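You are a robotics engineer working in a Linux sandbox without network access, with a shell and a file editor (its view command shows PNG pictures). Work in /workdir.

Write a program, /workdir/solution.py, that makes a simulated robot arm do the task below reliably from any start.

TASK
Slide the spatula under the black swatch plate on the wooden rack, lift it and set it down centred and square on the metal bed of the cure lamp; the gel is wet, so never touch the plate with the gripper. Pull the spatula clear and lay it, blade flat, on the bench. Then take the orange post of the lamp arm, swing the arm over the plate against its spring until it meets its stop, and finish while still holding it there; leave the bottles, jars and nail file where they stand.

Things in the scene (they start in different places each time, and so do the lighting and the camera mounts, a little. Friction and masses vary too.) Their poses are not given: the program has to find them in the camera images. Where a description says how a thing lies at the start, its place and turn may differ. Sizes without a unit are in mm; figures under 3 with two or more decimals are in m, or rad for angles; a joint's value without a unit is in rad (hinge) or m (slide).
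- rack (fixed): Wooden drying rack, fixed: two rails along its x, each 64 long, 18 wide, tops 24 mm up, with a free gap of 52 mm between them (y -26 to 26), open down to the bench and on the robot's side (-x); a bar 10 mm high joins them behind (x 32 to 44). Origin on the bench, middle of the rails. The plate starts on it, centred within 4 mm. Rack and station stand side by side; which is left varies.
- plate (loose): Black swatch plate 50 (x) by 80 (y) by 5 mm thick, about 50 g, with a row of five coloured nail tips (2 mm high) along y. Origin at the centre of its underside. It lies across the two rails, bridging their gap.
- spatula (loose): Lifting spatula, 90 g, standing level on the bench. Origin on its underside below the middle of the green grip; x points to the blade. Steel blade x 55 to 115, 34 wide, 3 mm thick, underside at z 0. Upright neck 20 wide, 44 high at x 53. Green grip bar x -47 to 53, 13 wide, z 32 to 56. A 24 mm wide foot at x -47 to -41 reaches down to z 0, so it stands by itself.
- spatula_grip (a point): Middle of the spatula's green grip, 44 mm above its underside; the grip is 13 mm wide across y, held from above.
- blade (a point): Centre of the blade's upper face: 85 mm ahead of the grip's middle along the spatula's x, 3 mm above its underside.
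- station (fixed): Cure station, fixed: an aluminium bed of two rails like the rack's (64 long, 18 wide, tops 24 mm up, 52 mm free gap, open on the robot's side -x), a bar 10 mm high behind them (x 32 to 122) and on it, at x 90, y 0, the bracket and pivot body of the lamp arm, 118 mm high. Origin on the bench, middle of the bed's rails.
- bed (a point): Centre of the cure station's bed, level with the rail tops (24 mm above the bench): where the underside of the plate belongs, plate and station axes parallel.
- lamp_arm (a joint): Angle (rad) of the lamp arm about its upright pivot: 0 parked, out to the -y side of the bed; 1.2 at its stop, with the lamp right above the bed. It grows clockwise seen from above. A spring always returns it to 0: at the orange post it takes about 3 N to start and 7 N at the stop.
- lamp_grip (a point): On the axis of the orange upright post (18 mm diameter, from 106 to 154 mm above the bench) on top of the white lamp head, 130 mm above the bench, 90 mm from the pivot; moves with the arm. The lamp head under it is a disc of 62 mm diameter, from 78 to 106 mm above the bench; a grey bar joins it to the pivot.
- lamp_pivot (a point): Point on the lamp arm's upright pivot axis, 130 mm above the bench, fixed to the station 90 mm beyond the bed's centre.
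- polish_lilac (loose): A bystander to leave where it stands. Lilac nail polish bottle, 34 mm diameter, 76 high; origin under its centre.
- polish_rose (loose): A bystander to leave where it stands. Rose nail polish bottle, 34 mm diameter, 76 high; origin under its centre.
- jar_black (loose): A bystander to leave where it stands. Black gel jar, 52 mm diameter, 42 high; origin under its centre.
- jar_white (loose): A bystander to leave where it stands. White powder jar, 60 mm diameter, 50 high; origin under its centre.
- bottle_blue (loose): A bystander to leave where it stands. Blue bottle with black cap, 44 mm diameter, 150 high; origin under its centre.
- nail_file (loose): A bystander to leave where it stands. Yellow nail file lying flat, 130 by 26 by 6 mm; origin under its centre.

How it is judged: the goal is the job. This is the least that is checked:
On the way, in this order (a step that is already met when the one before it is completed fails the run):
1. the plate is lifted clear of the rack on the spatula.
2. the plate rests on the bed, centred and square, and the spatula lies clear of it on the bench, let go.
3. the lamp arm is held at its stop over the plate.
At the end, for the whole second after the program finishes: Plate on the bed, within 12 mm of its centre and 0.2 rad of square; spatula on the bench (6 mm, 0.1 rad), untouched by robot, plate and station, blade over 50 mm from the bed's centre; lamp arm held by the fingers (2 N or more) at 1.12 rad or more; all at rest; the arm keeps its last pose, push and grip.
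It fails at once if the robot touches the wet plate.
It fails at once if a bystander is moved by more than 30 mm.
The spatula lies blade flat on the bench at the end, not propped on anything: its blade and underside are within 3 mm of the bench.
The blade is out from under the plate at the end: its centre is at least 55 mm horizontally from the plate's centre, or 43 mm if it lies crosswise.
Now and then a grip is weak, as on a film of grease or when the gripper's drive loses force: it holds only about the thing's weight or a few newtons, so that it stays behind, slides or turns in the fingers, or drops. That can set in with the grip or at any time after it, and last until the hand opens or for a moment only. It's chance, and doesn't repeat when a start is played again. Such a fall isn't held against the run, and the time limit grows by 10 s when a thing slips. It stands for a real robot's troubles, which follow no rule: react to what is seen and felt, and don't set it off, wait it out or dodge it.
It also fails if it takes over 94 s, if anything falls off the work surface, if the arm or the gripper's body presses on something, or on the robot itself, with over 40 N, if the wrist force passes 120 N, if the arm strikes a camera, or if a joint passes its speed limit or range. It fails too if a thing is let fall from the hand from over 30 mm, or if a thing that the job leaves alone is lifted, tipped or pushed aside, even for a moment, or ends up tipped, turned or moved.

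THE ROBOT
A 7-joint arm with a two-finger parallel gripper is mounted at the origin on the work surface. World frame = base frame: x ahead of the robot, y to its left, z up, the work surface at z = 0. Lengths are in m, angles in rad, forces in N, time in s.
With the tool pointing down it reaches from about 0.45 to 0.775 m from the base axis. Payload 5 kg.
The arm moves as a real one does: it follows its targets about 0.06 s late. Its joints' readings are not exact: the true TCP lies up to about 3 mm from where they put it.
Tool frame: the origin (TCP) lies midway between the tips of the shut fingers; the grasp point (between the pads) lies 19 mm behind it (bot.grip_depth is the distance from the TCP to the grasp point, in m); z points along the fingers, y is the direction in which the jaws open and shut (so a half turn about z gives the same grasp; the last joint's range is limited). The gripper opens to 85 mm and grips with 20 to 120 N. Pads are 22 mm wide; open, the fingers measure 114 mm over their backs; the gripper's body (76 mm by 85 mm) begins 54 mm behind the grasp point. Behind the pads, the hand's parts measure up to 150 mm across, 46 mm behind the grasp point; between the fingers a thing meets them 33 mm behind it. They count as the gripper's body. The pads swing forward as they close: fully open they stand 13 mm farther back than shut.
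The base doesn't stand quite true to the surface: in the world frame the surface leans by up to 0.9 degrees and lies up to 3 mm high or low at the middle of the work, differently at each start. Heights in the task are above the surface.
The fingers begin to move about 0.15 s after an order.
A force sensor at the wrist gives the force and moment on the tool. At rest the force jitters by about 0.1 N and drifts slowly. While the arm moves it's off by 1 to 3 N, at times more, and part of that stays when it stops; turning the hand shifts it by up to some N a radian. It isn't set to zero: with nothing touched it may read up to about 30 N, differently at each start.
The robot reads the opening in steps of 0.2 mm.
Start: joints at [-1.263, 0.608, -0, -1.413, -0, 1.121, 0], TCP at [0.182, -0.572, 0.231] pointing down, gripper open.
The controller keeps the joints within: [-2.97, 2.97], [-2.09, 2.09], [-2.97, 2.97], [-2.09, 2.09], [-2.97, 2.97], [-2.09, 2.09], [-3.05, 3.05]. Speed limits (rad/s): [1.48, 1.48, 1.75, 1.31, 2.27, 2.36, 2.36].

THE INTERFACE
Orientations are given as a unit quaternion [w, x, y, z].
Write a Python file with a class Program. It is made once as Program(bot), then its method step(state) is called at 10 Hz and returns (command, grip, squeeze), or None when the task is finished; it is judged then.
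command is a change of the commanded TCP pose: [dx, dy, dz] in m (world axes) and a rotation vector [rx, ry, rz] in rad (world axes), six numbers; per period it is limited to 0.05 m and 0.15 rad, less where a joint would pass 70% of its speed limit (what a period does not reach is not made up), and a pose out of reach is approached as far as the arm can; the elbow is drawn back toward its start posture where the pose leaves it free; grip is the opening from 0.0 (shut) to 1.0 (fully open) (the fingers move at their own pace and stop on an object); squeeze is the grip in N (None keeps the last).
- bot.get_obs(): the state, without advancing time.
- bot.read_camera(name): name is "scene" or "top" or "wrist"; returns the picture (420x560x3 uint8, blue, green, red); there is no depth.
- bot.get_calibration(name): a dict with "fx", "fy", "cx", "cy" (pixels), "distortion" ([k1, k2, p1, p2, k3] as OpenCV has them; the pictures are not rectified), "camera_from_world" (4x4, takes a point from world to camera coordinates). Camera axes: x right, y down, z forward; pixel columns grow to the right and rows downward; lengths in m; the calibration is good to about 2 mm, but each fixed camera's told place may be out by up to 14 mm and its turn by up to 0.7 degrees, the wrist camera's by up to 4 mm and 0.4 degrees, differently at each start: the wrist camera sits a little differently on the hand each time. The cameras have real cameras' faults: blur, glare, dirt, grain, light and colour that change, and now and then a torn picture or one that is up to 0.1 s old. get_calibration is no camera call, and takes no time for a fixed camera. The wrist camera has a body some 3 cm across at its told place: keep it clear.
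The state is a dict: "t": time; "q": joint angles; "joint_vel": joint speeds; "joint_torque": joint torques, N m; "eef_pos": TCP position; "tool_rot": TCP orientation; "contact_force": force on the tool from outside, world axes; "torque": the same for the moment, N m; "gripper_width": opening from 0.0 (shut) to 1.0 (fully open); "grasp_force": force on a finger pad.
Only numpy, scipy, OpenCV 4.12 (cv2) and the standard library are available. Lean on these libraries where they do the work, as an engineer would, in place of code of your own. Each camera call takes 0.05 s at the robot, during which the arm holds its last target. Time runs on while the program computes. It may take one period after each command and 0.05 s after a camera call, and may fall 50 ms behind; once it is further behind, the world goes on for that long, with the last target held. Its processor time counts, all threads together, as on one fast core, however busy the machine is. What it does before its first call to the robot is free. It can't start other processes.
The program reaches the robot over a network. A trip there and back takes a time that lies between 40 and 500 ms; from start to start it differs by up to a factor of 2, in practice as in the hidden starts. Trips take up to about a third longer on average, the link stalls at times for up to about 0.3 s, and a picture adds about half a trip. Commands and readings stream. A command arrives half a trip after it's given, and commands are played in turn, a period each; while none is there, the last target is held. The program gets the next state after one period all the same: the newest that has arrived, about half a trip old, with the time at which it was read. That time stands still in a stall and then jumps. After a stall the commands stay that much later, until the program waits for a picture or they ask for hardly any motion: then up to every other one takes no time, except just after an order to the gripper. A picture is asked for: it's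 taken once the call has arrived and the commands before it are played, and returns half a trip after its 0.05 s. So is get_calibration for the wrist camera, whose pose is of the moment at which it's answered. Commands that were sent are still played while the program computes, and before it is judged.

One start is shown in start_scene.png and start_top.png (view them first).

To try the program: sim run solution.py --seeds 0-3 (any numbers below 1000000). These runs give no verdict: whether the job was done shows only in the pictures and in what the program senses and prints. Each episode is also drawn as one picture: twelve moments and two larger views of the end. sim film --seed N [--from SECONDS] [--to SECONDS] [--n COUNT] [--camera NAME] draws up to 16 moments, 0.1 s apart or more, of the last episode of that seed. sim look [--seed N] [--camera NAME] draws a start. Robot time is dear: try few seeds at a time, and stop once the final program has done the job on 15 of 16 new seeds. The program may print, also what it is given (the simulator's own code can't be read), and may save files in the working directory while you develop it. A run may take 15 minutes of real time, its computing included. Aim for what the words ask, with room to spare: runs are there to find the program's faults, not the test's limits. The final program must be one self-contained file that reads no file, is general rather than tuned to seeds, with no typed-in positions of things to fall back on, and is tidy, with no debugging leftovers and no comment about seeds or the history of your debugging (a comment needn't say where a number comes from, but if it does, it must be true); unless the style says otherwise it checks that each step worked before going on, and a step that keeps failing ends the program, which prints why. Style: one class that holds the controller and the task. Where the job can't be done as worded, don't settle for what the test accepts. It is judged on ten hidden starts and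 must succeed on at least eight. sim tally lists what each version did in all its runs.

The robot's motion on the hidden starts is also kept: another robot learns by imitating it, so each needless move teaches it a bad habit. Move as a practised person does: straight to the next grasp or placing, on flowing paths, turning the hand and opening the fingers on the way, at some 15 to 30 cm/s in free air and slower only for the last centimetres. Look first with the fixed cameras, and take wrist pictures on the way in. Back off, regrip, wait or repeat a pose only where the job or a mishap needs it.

View /workdir/start_scene.png

View /workdir/start_top.png

```bash
cd /workdir; ls -la; sim --help; sim run --help; sim look --help; sim film --help; nproc; python3 -c "import cv2,scipy,numpy;print(cv2.__version__,scipy.__version__,numpy.__version__)"; pip list 2>/dev/null
```

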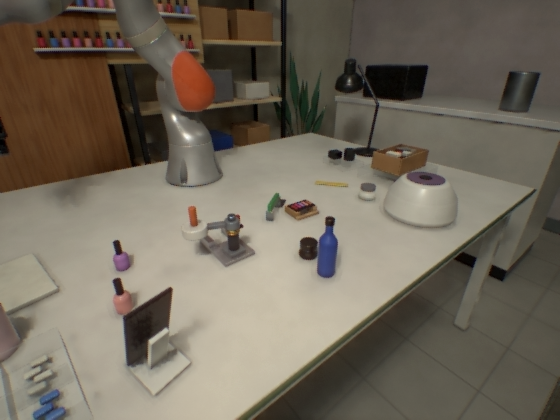

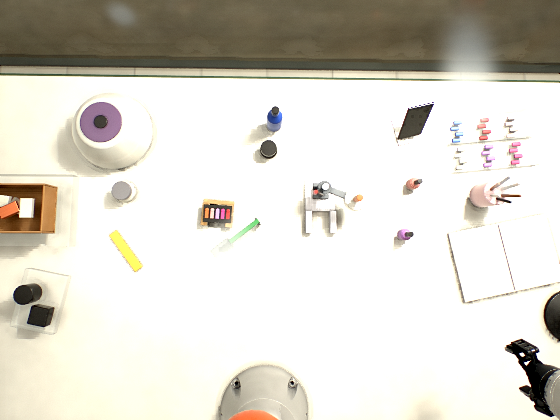

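```text
total 436
drwxr-xr-x  3 agent agent   4096 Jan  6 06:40 .
drwxr-xr-x 23 root  root    4096 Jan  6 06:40 ..
drwxr-xr-x  2 agent agent   4096 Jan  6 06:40 pics
-rw-r--r--  1 agent agent 270082 Jan  1  1970 start_scene.png
-rw-r--r--  1 agent agent 160938 Jan  1  1970 start_top.png
usage: sim [-h] {run,look,film,tally} ...

positional arguments:
  {run,look,film,tally}

options:
  -h, --help            show this help message and exit
usage: sim run [-h] [--seeds SEEDS] [--film] program

positional arguments:
  program

options:
  -h, --help     show this help message and exit
  --seeds SEEDS
  --film
usage: sim look [-h] [--seed SEED] [--camera CAMERA]

options:
  -h, --help       show this help message and exit
  --seed SEED
  --camera CAMERA
usage: sim film [-h] [--seed SEED] [--from START] [--to STOP] [--n N]
                [--camera CAMERA]

options:
  -h, --help       show this help message and exit
  --seed SEED
  --from START
  --to STOP
  --n N
  --camera CAMERA
4
4.12.0 1.16.1 2.3.5
```

```bash
cd /workdir; for s in 0 1 2 3; do sim look --seed $s; done; sim look --seed 0 --camera wrist; sim look --seed 0 --camera top; ls -la pics; sim tally
```

```text
picture: /workdir/pics/look_1.png
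picture: /workdir/pics/look_2.png
picture: /workdir/pics/look_3.png
picture: /workdir/pics/look_4.png
picture: /workdir/pics/look_5.png
picture: /workdir/pics/look_6.png
total 1744
drwxr-xr-x 2 agent agent   4096 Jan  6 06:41 .
drwxr-xr-x 3 agent agent   4096 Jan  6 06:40 ..
-rw-r--r-- 1 agent agent 390414 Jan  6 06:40 look_1.png
-rw-r--r-- 1 agent agent 274604 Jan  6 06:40 look_2.png
-rw-r--r-- 1 agent agent 277830 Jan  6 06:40 look_3.png
-rw-r--r-- 1 agent agent 271330 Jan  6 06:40 look_4.png
-rw-r--r-- 1 agent agent 245255 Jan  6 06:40 look_5.png
-rw-r--r-- 1 agent agent 304825 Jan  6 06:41 look_6.png
no runs yet
```

View /workdir/pics/look_1.png

View /workdir/pics/look_2.png

View /workdir/pics/look_5.png

View /workdir/pics/look_6.png

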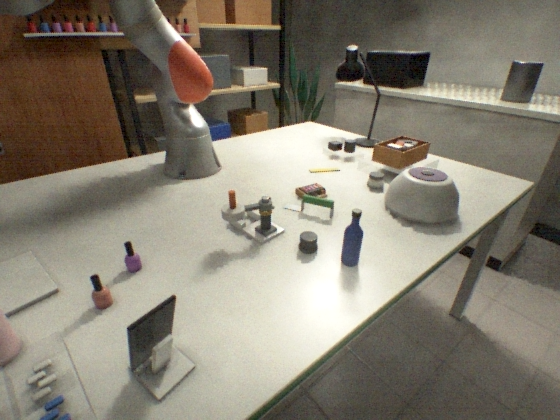

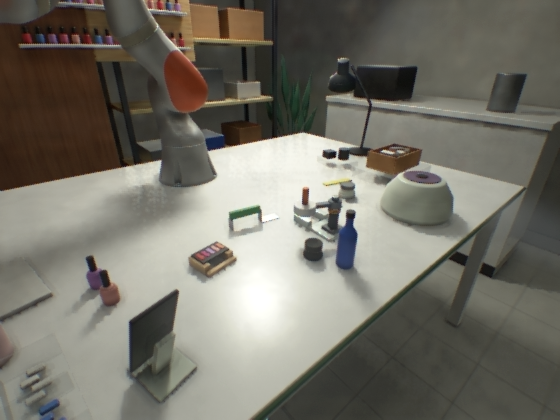

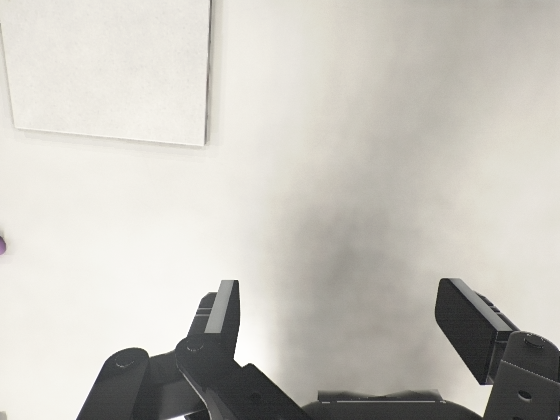

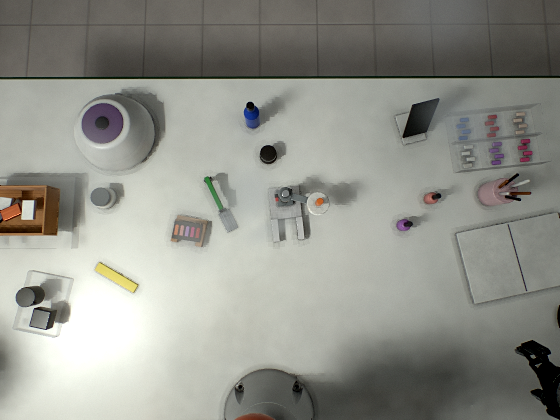

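```bash
cd /workdir; mkdir -p dev/looks; for s in $(seq 0 23); do p=$(sim look --seed $s --camera top | awk '{print $2}'); mv $p dev/looks/top_$s.png; done
python3 -c "
import cv2,numpy as np
ims=[cv2.imread(f'dev/looks/top_{s}.png') for s in range(24)]
print(ims[0].shape)
c=[cv2.resize(i[90:300,140:420],None,fx=1.7,fy=1.7,interpolation=cv2.INTER_CUBIC) for i in ims]
for k in range(2):
  cv2.imwrite(f'dev/m{k}.png',np.vstack([np.hstack(c[k*12+r*4:k*12+r*4+4]) for r in range(3)]))
"
```

View /workdir/dev/m0.png

View /workdir/dev/m1.png

```text
(420, 560, 3)
```

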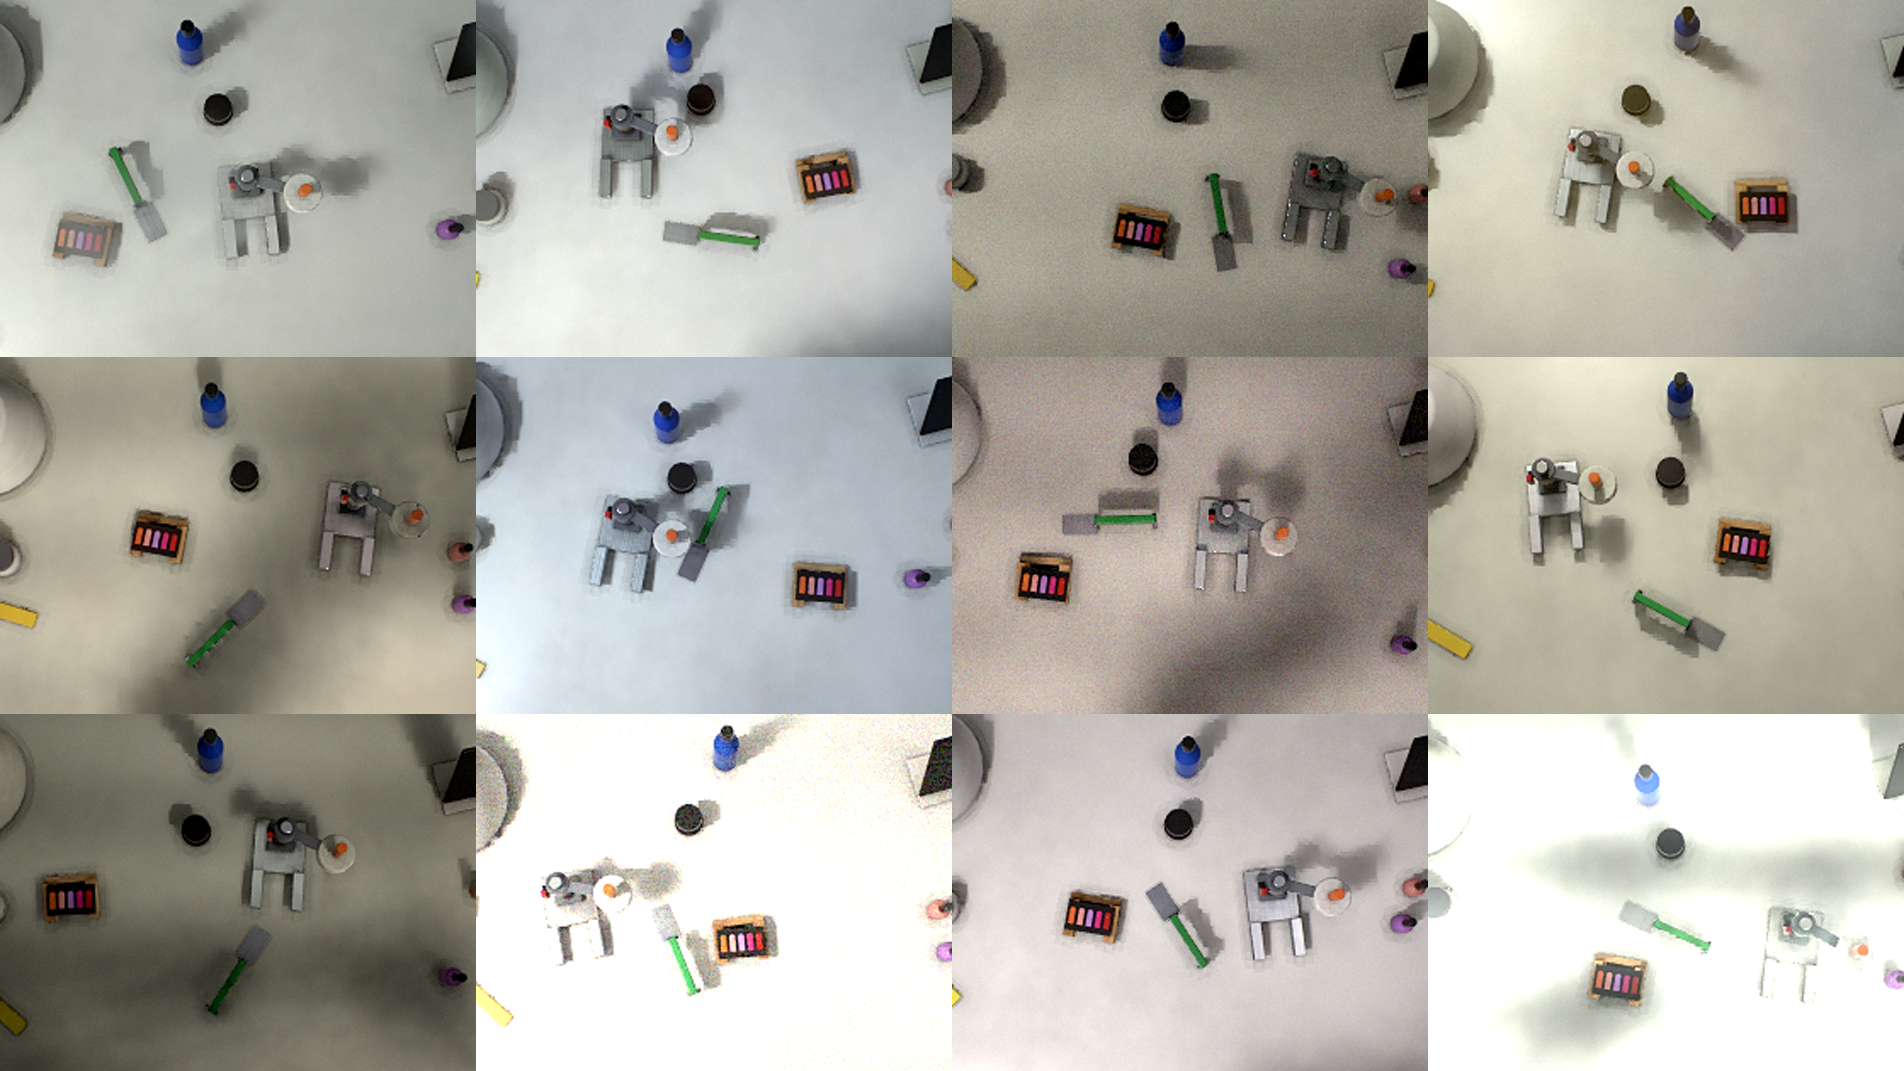

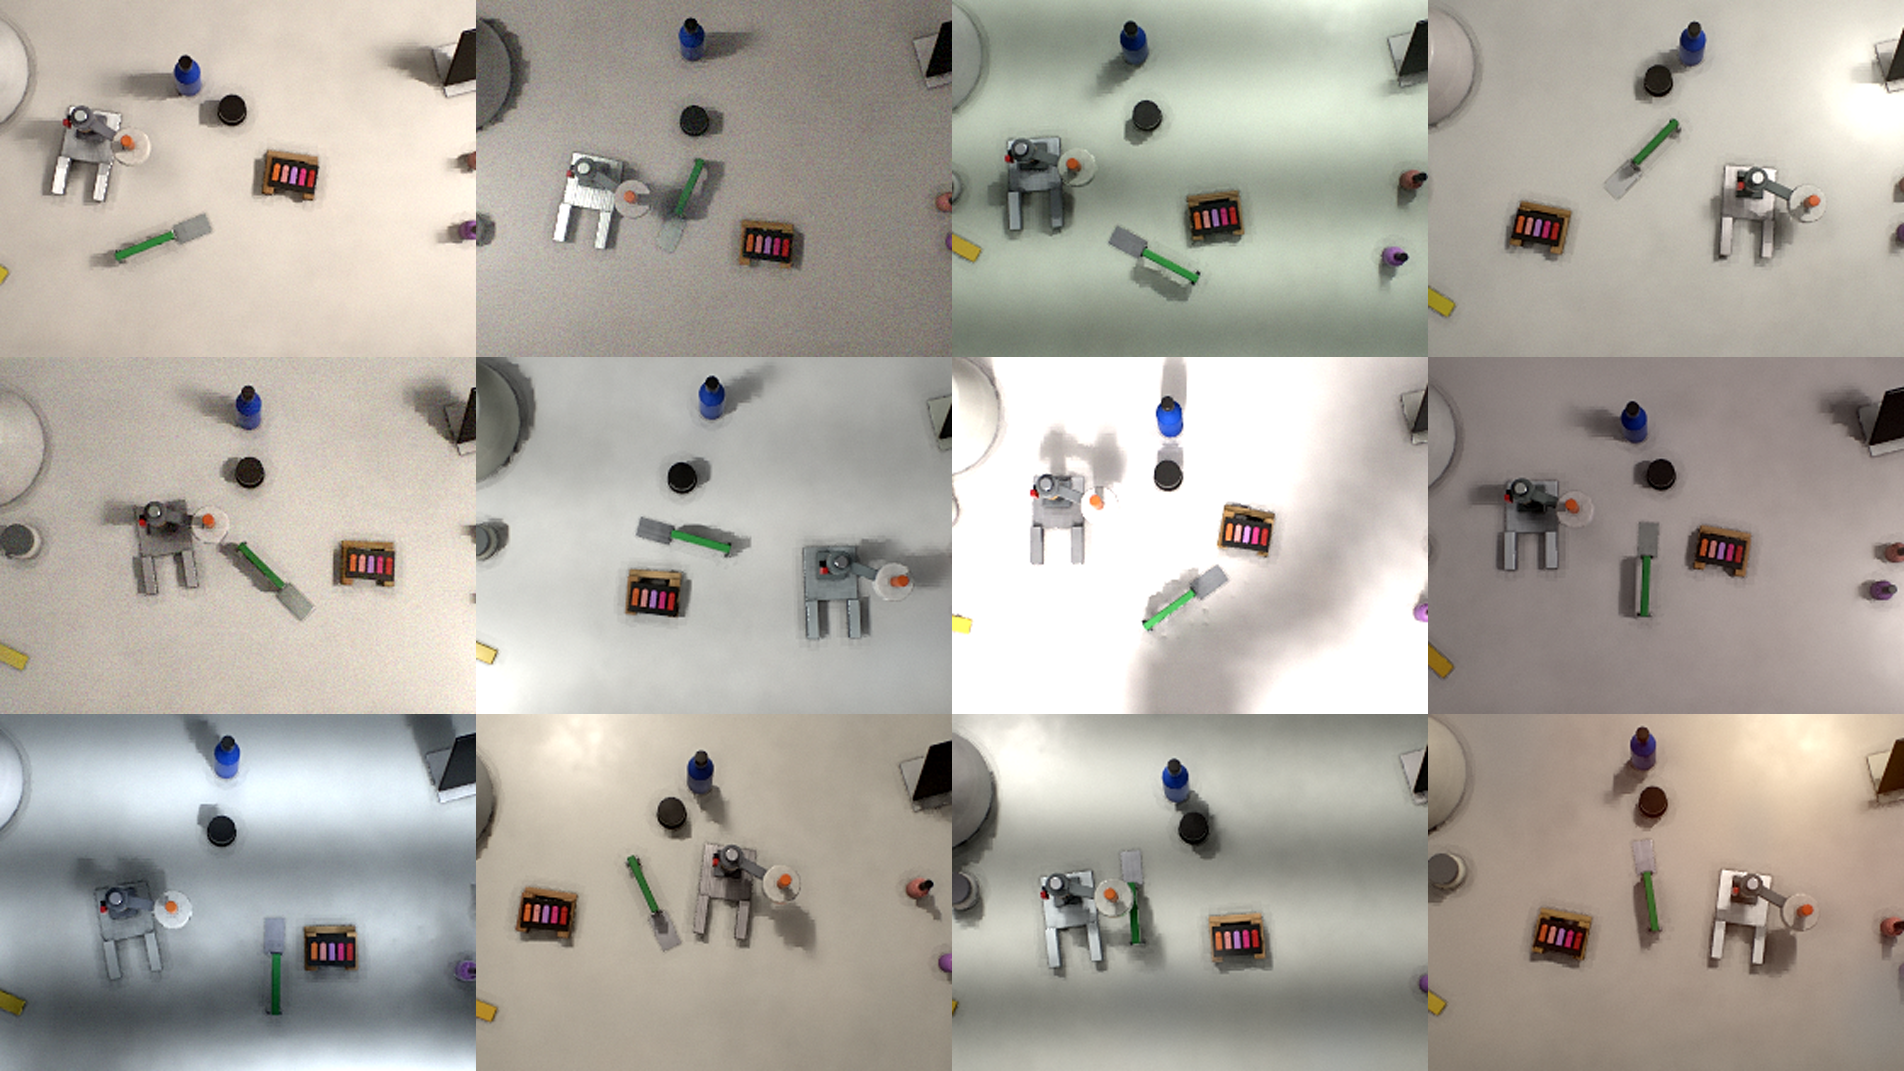

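```bash
cd /workdir; mkdir -p dev/data; cat > dev/probe.py <<'E'
import numpy as np, pickle, time
from scipy.spatial.transform import Rotation as Rot
np.set_printoptions(precision=4,suppress=True,linewidth=200)
def R(q): return Rot.from_quat([q[1],q[2],q[3],q[0]])
class Program:
    def __init__(s,bot):
        s.bot=bot; s.g=s.run(); s.log=[]; s.shots=[]
    def step(s,st):
        s.st=st
        try: c=next(s.g)
        except StopIteration:
            pickle.dump((s.shots,s.log),open('dev/data/probe_%d.pkl'%int(time.time()),'wb')); return None
        s.log.append((st,c,s.p.copy()))
        return c
    def shot(s,n):
        t0=s.bot.get_obs()['t']
        im=s.bot.read_camera(n); o=s.bot.get_obs(); c=s.bot.get_calibration(n); o2=s.bot.get_obs()
        print(n,t0,o['t'],o2['t'])
        s.shots.append((n,im,c,o,o2)); return c
    def go(s,p,yaw,T,g=1.):
        R1=Rot.from_euler('z',yaw)*Rot.from_euler('x',np.pi)
        p0=s.p.copy(); R0=s.R; rv=(R1*R0.inv()).as_rotvec(); n=int(T*10); a0=0
        for i in range(1,n+1):
            u=i/n; a=u*u*(3-2*u); d=(np.array(p)-p0)*(a-a0); s.p=s.p+d
            yield (list(d)+list(rv*(a-a0)),g,None); a0=a
        s.R=R1
        for i in range(4): yield ([0]*6,g,None)
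    def run(s):
        st=s.st; print(st, s.bot.grip_depth, [a for a in dir(s.bot) if a[0]!='_'])
        s.p=np.array(st['eef_pos']); s.R=R(st['tool_rot']); print(s.R.as_matrix())
        for n in ('top','scene','wrist'):
            c=s.shot(n); print(n,c); print(np.linalg.inv(c['camera_from_world']))
        T=np.eye(4);T[:3,:3]=s.R.as_matrix();T[:3,3]=s.p
        print('tool_from_cam',np.linalg.inv(T)@np.linalg.inv(c['camera_from_world']))
        for p,y,T,g in [([.55,-.15,.3],np.pi,3,1),([.55,.15,.3],np.pi,2,.4),([.55,0,.22],np.pi,1.5,0)]:
            yield from s.go(p,y,T,g)
            s.shot('wrist'); print(s.st['q'],s.st['eef_pos'])
E
time sim run dev/probe.py --seeds 0
```

```text
seed 0: ran (11.02 s)
  peaks (forces smoothed over 0.04 s; joint_speed as a share of its limit): {'wrist_N': 1.65, 'joint_speed': 0.7}
  printed:
    {'t': 0.0, 'q': array([-1.263 ,  0.6078,  0.    , -1.4132, -0.    ,  1.1206,  0.    ]), 'joint_vel': array([-0.0015, -0.0005, -0.0014,  0.0008,  0.0005,  0.0036, -0.0002]), 'joint_torque': array([ -0.1737, -57.8304,  -0.5405,  24.0663,  -0.6613,  -0.0167,   0.0568]), 'eef_pos': array([ 0.1818, -0.5718,  0.2313]), 'tool_rot': array([ 0.    ,  0.8071, -0.5904,  0.    ]), 'contact_force': array([  4.7174,   8.8565, -14.8213]), 'torque': array([ 0.2959, -0.0209,  0.0792]), 'grasp_force': 0.0, 'gripper_width': 1.0000585480093676} 0.0187 ['PlanningError', 'get_calibration', 'get_obs', 'grip_depth', 'read_camera']
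    [[ 0.3029 -0.953   0.    ]
     [-0.953  -0.3029 -0.    ]
     [ 0.     -0.     -1.    ]]
    top 0.0 0.1917 0.1917
    top {'fx': 428.39124999999996, 'fy': 428.39124999999996, 'cx': 276.79625000000004, 'cy': 189.97875, 'distortion': array([0., 0., 0., 0., 0.]), 'camera_from_world': array([[-0.013 , -0.9999, -0.007 , -0.016 ],
           [-0.9914,  0.0138, -0.1302,  0.6181],
           [ 0.1303,  0.0053, -0.9915,  1.1672],
           [ 0.    ,  0.    ,  0.    ,  1.    ]])}
    [[-0.013  -0.9914  0.1303  0.4605]
     [-0.9999  0.0138  0.0053 -0.0307]
     [-0.007  -0.1302 -0.9915  1.2376]
     [ 0.      0.      0.      1.    ]]
    scene 0.1917 0.4167 0.4167
    scene {'fx': 296.84375, 'fy': 296.03875, 'cx': 276.90125, 'cy': 203.38375, 'distortion': array([ 0.057, -0.05 ,  0.   ,  0.   ,  0.   ]), 'camera_from_world': array([[ 0.6258,  0.7799,  0.011 , -0.363 ],
           [ 0.3736, -0.2874, -0.882 , -0.1314],
           [-0.6847,  0.556 , -0.4712,  1.2951],
           [ 0.    ,  0.    ,  0.    ,  1.    ]])}
    [[ 0.6258  0.3736 -0.6847  1.163 ]
     [ 0.7799 -0.2874  0.556  -0.4748]
     [ 0.011  -0.882  -0.4712  0.4983]
     [ 0.      0.      0.      1.    ]]
    wrist 0.4167 0.6583 0.7917
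    wrist {'fx': 342.44, 'fy': 342.04625000000004, 'cx': 282.32625, 'cy': 209.6225, 'distortion': array([-0.0546,  0.0603,  0.0001,  0.0009, -0.0196]), 'camera_from_world': array([[-0.9532, -0.3023, -0.0016,  0.0236],
           [-0.2879,  0.9061,  0.3099,  0.5294],
           [-0.0923,  0.2958, -0.9508,  0.5662],
           [ 0.    ,  0.    ,  0.    ,  1.    ]])}
    [[-0.9532 -0.2879 -0.0923  0.2272]
     [-0.3023  0.9061  0.2958 -0.6401]
     [-0.0016  0.3099 -0.9508  0.3743]
     [ 0.      0.      0.      1.    ]]
    tool_from_cam [[-0.0007 -0.9508 -0.3099  0.0788]
     [ 1.     -0.0002 -0.0017 -0.0226]
     [ 0.0016 -0.3099  0.9508 -0.143 ]
     [ 0.      0.      0.      1.    ]]
    wrist 4.1917 4.4333 4.5667
    [-0.2003  0.479  -0.095  -1.4338  0.0464  1.2309  2.8415] [ 0.55 -0.15  0.3 ]
    wrist 6.975 7.2167 7.35
    [ 0.8259  0.6195 -0.886  -1.439   0.4841  1.3115  3.0493] [0.55   0.1437 0.2997]
    wrist 9.2583 9.45 9.6583
    [ 0.4784  0.6151 -0.7044 -1.5955  0.4342  1.0938  2.8033] [ 0.55   -0.0063  0.2197]
seed 0 drawn, picture: /workdir/pics/film_1_0.png
1 run

real	0m10.516s
user	0m0.020s
sys	0m0.012s
```

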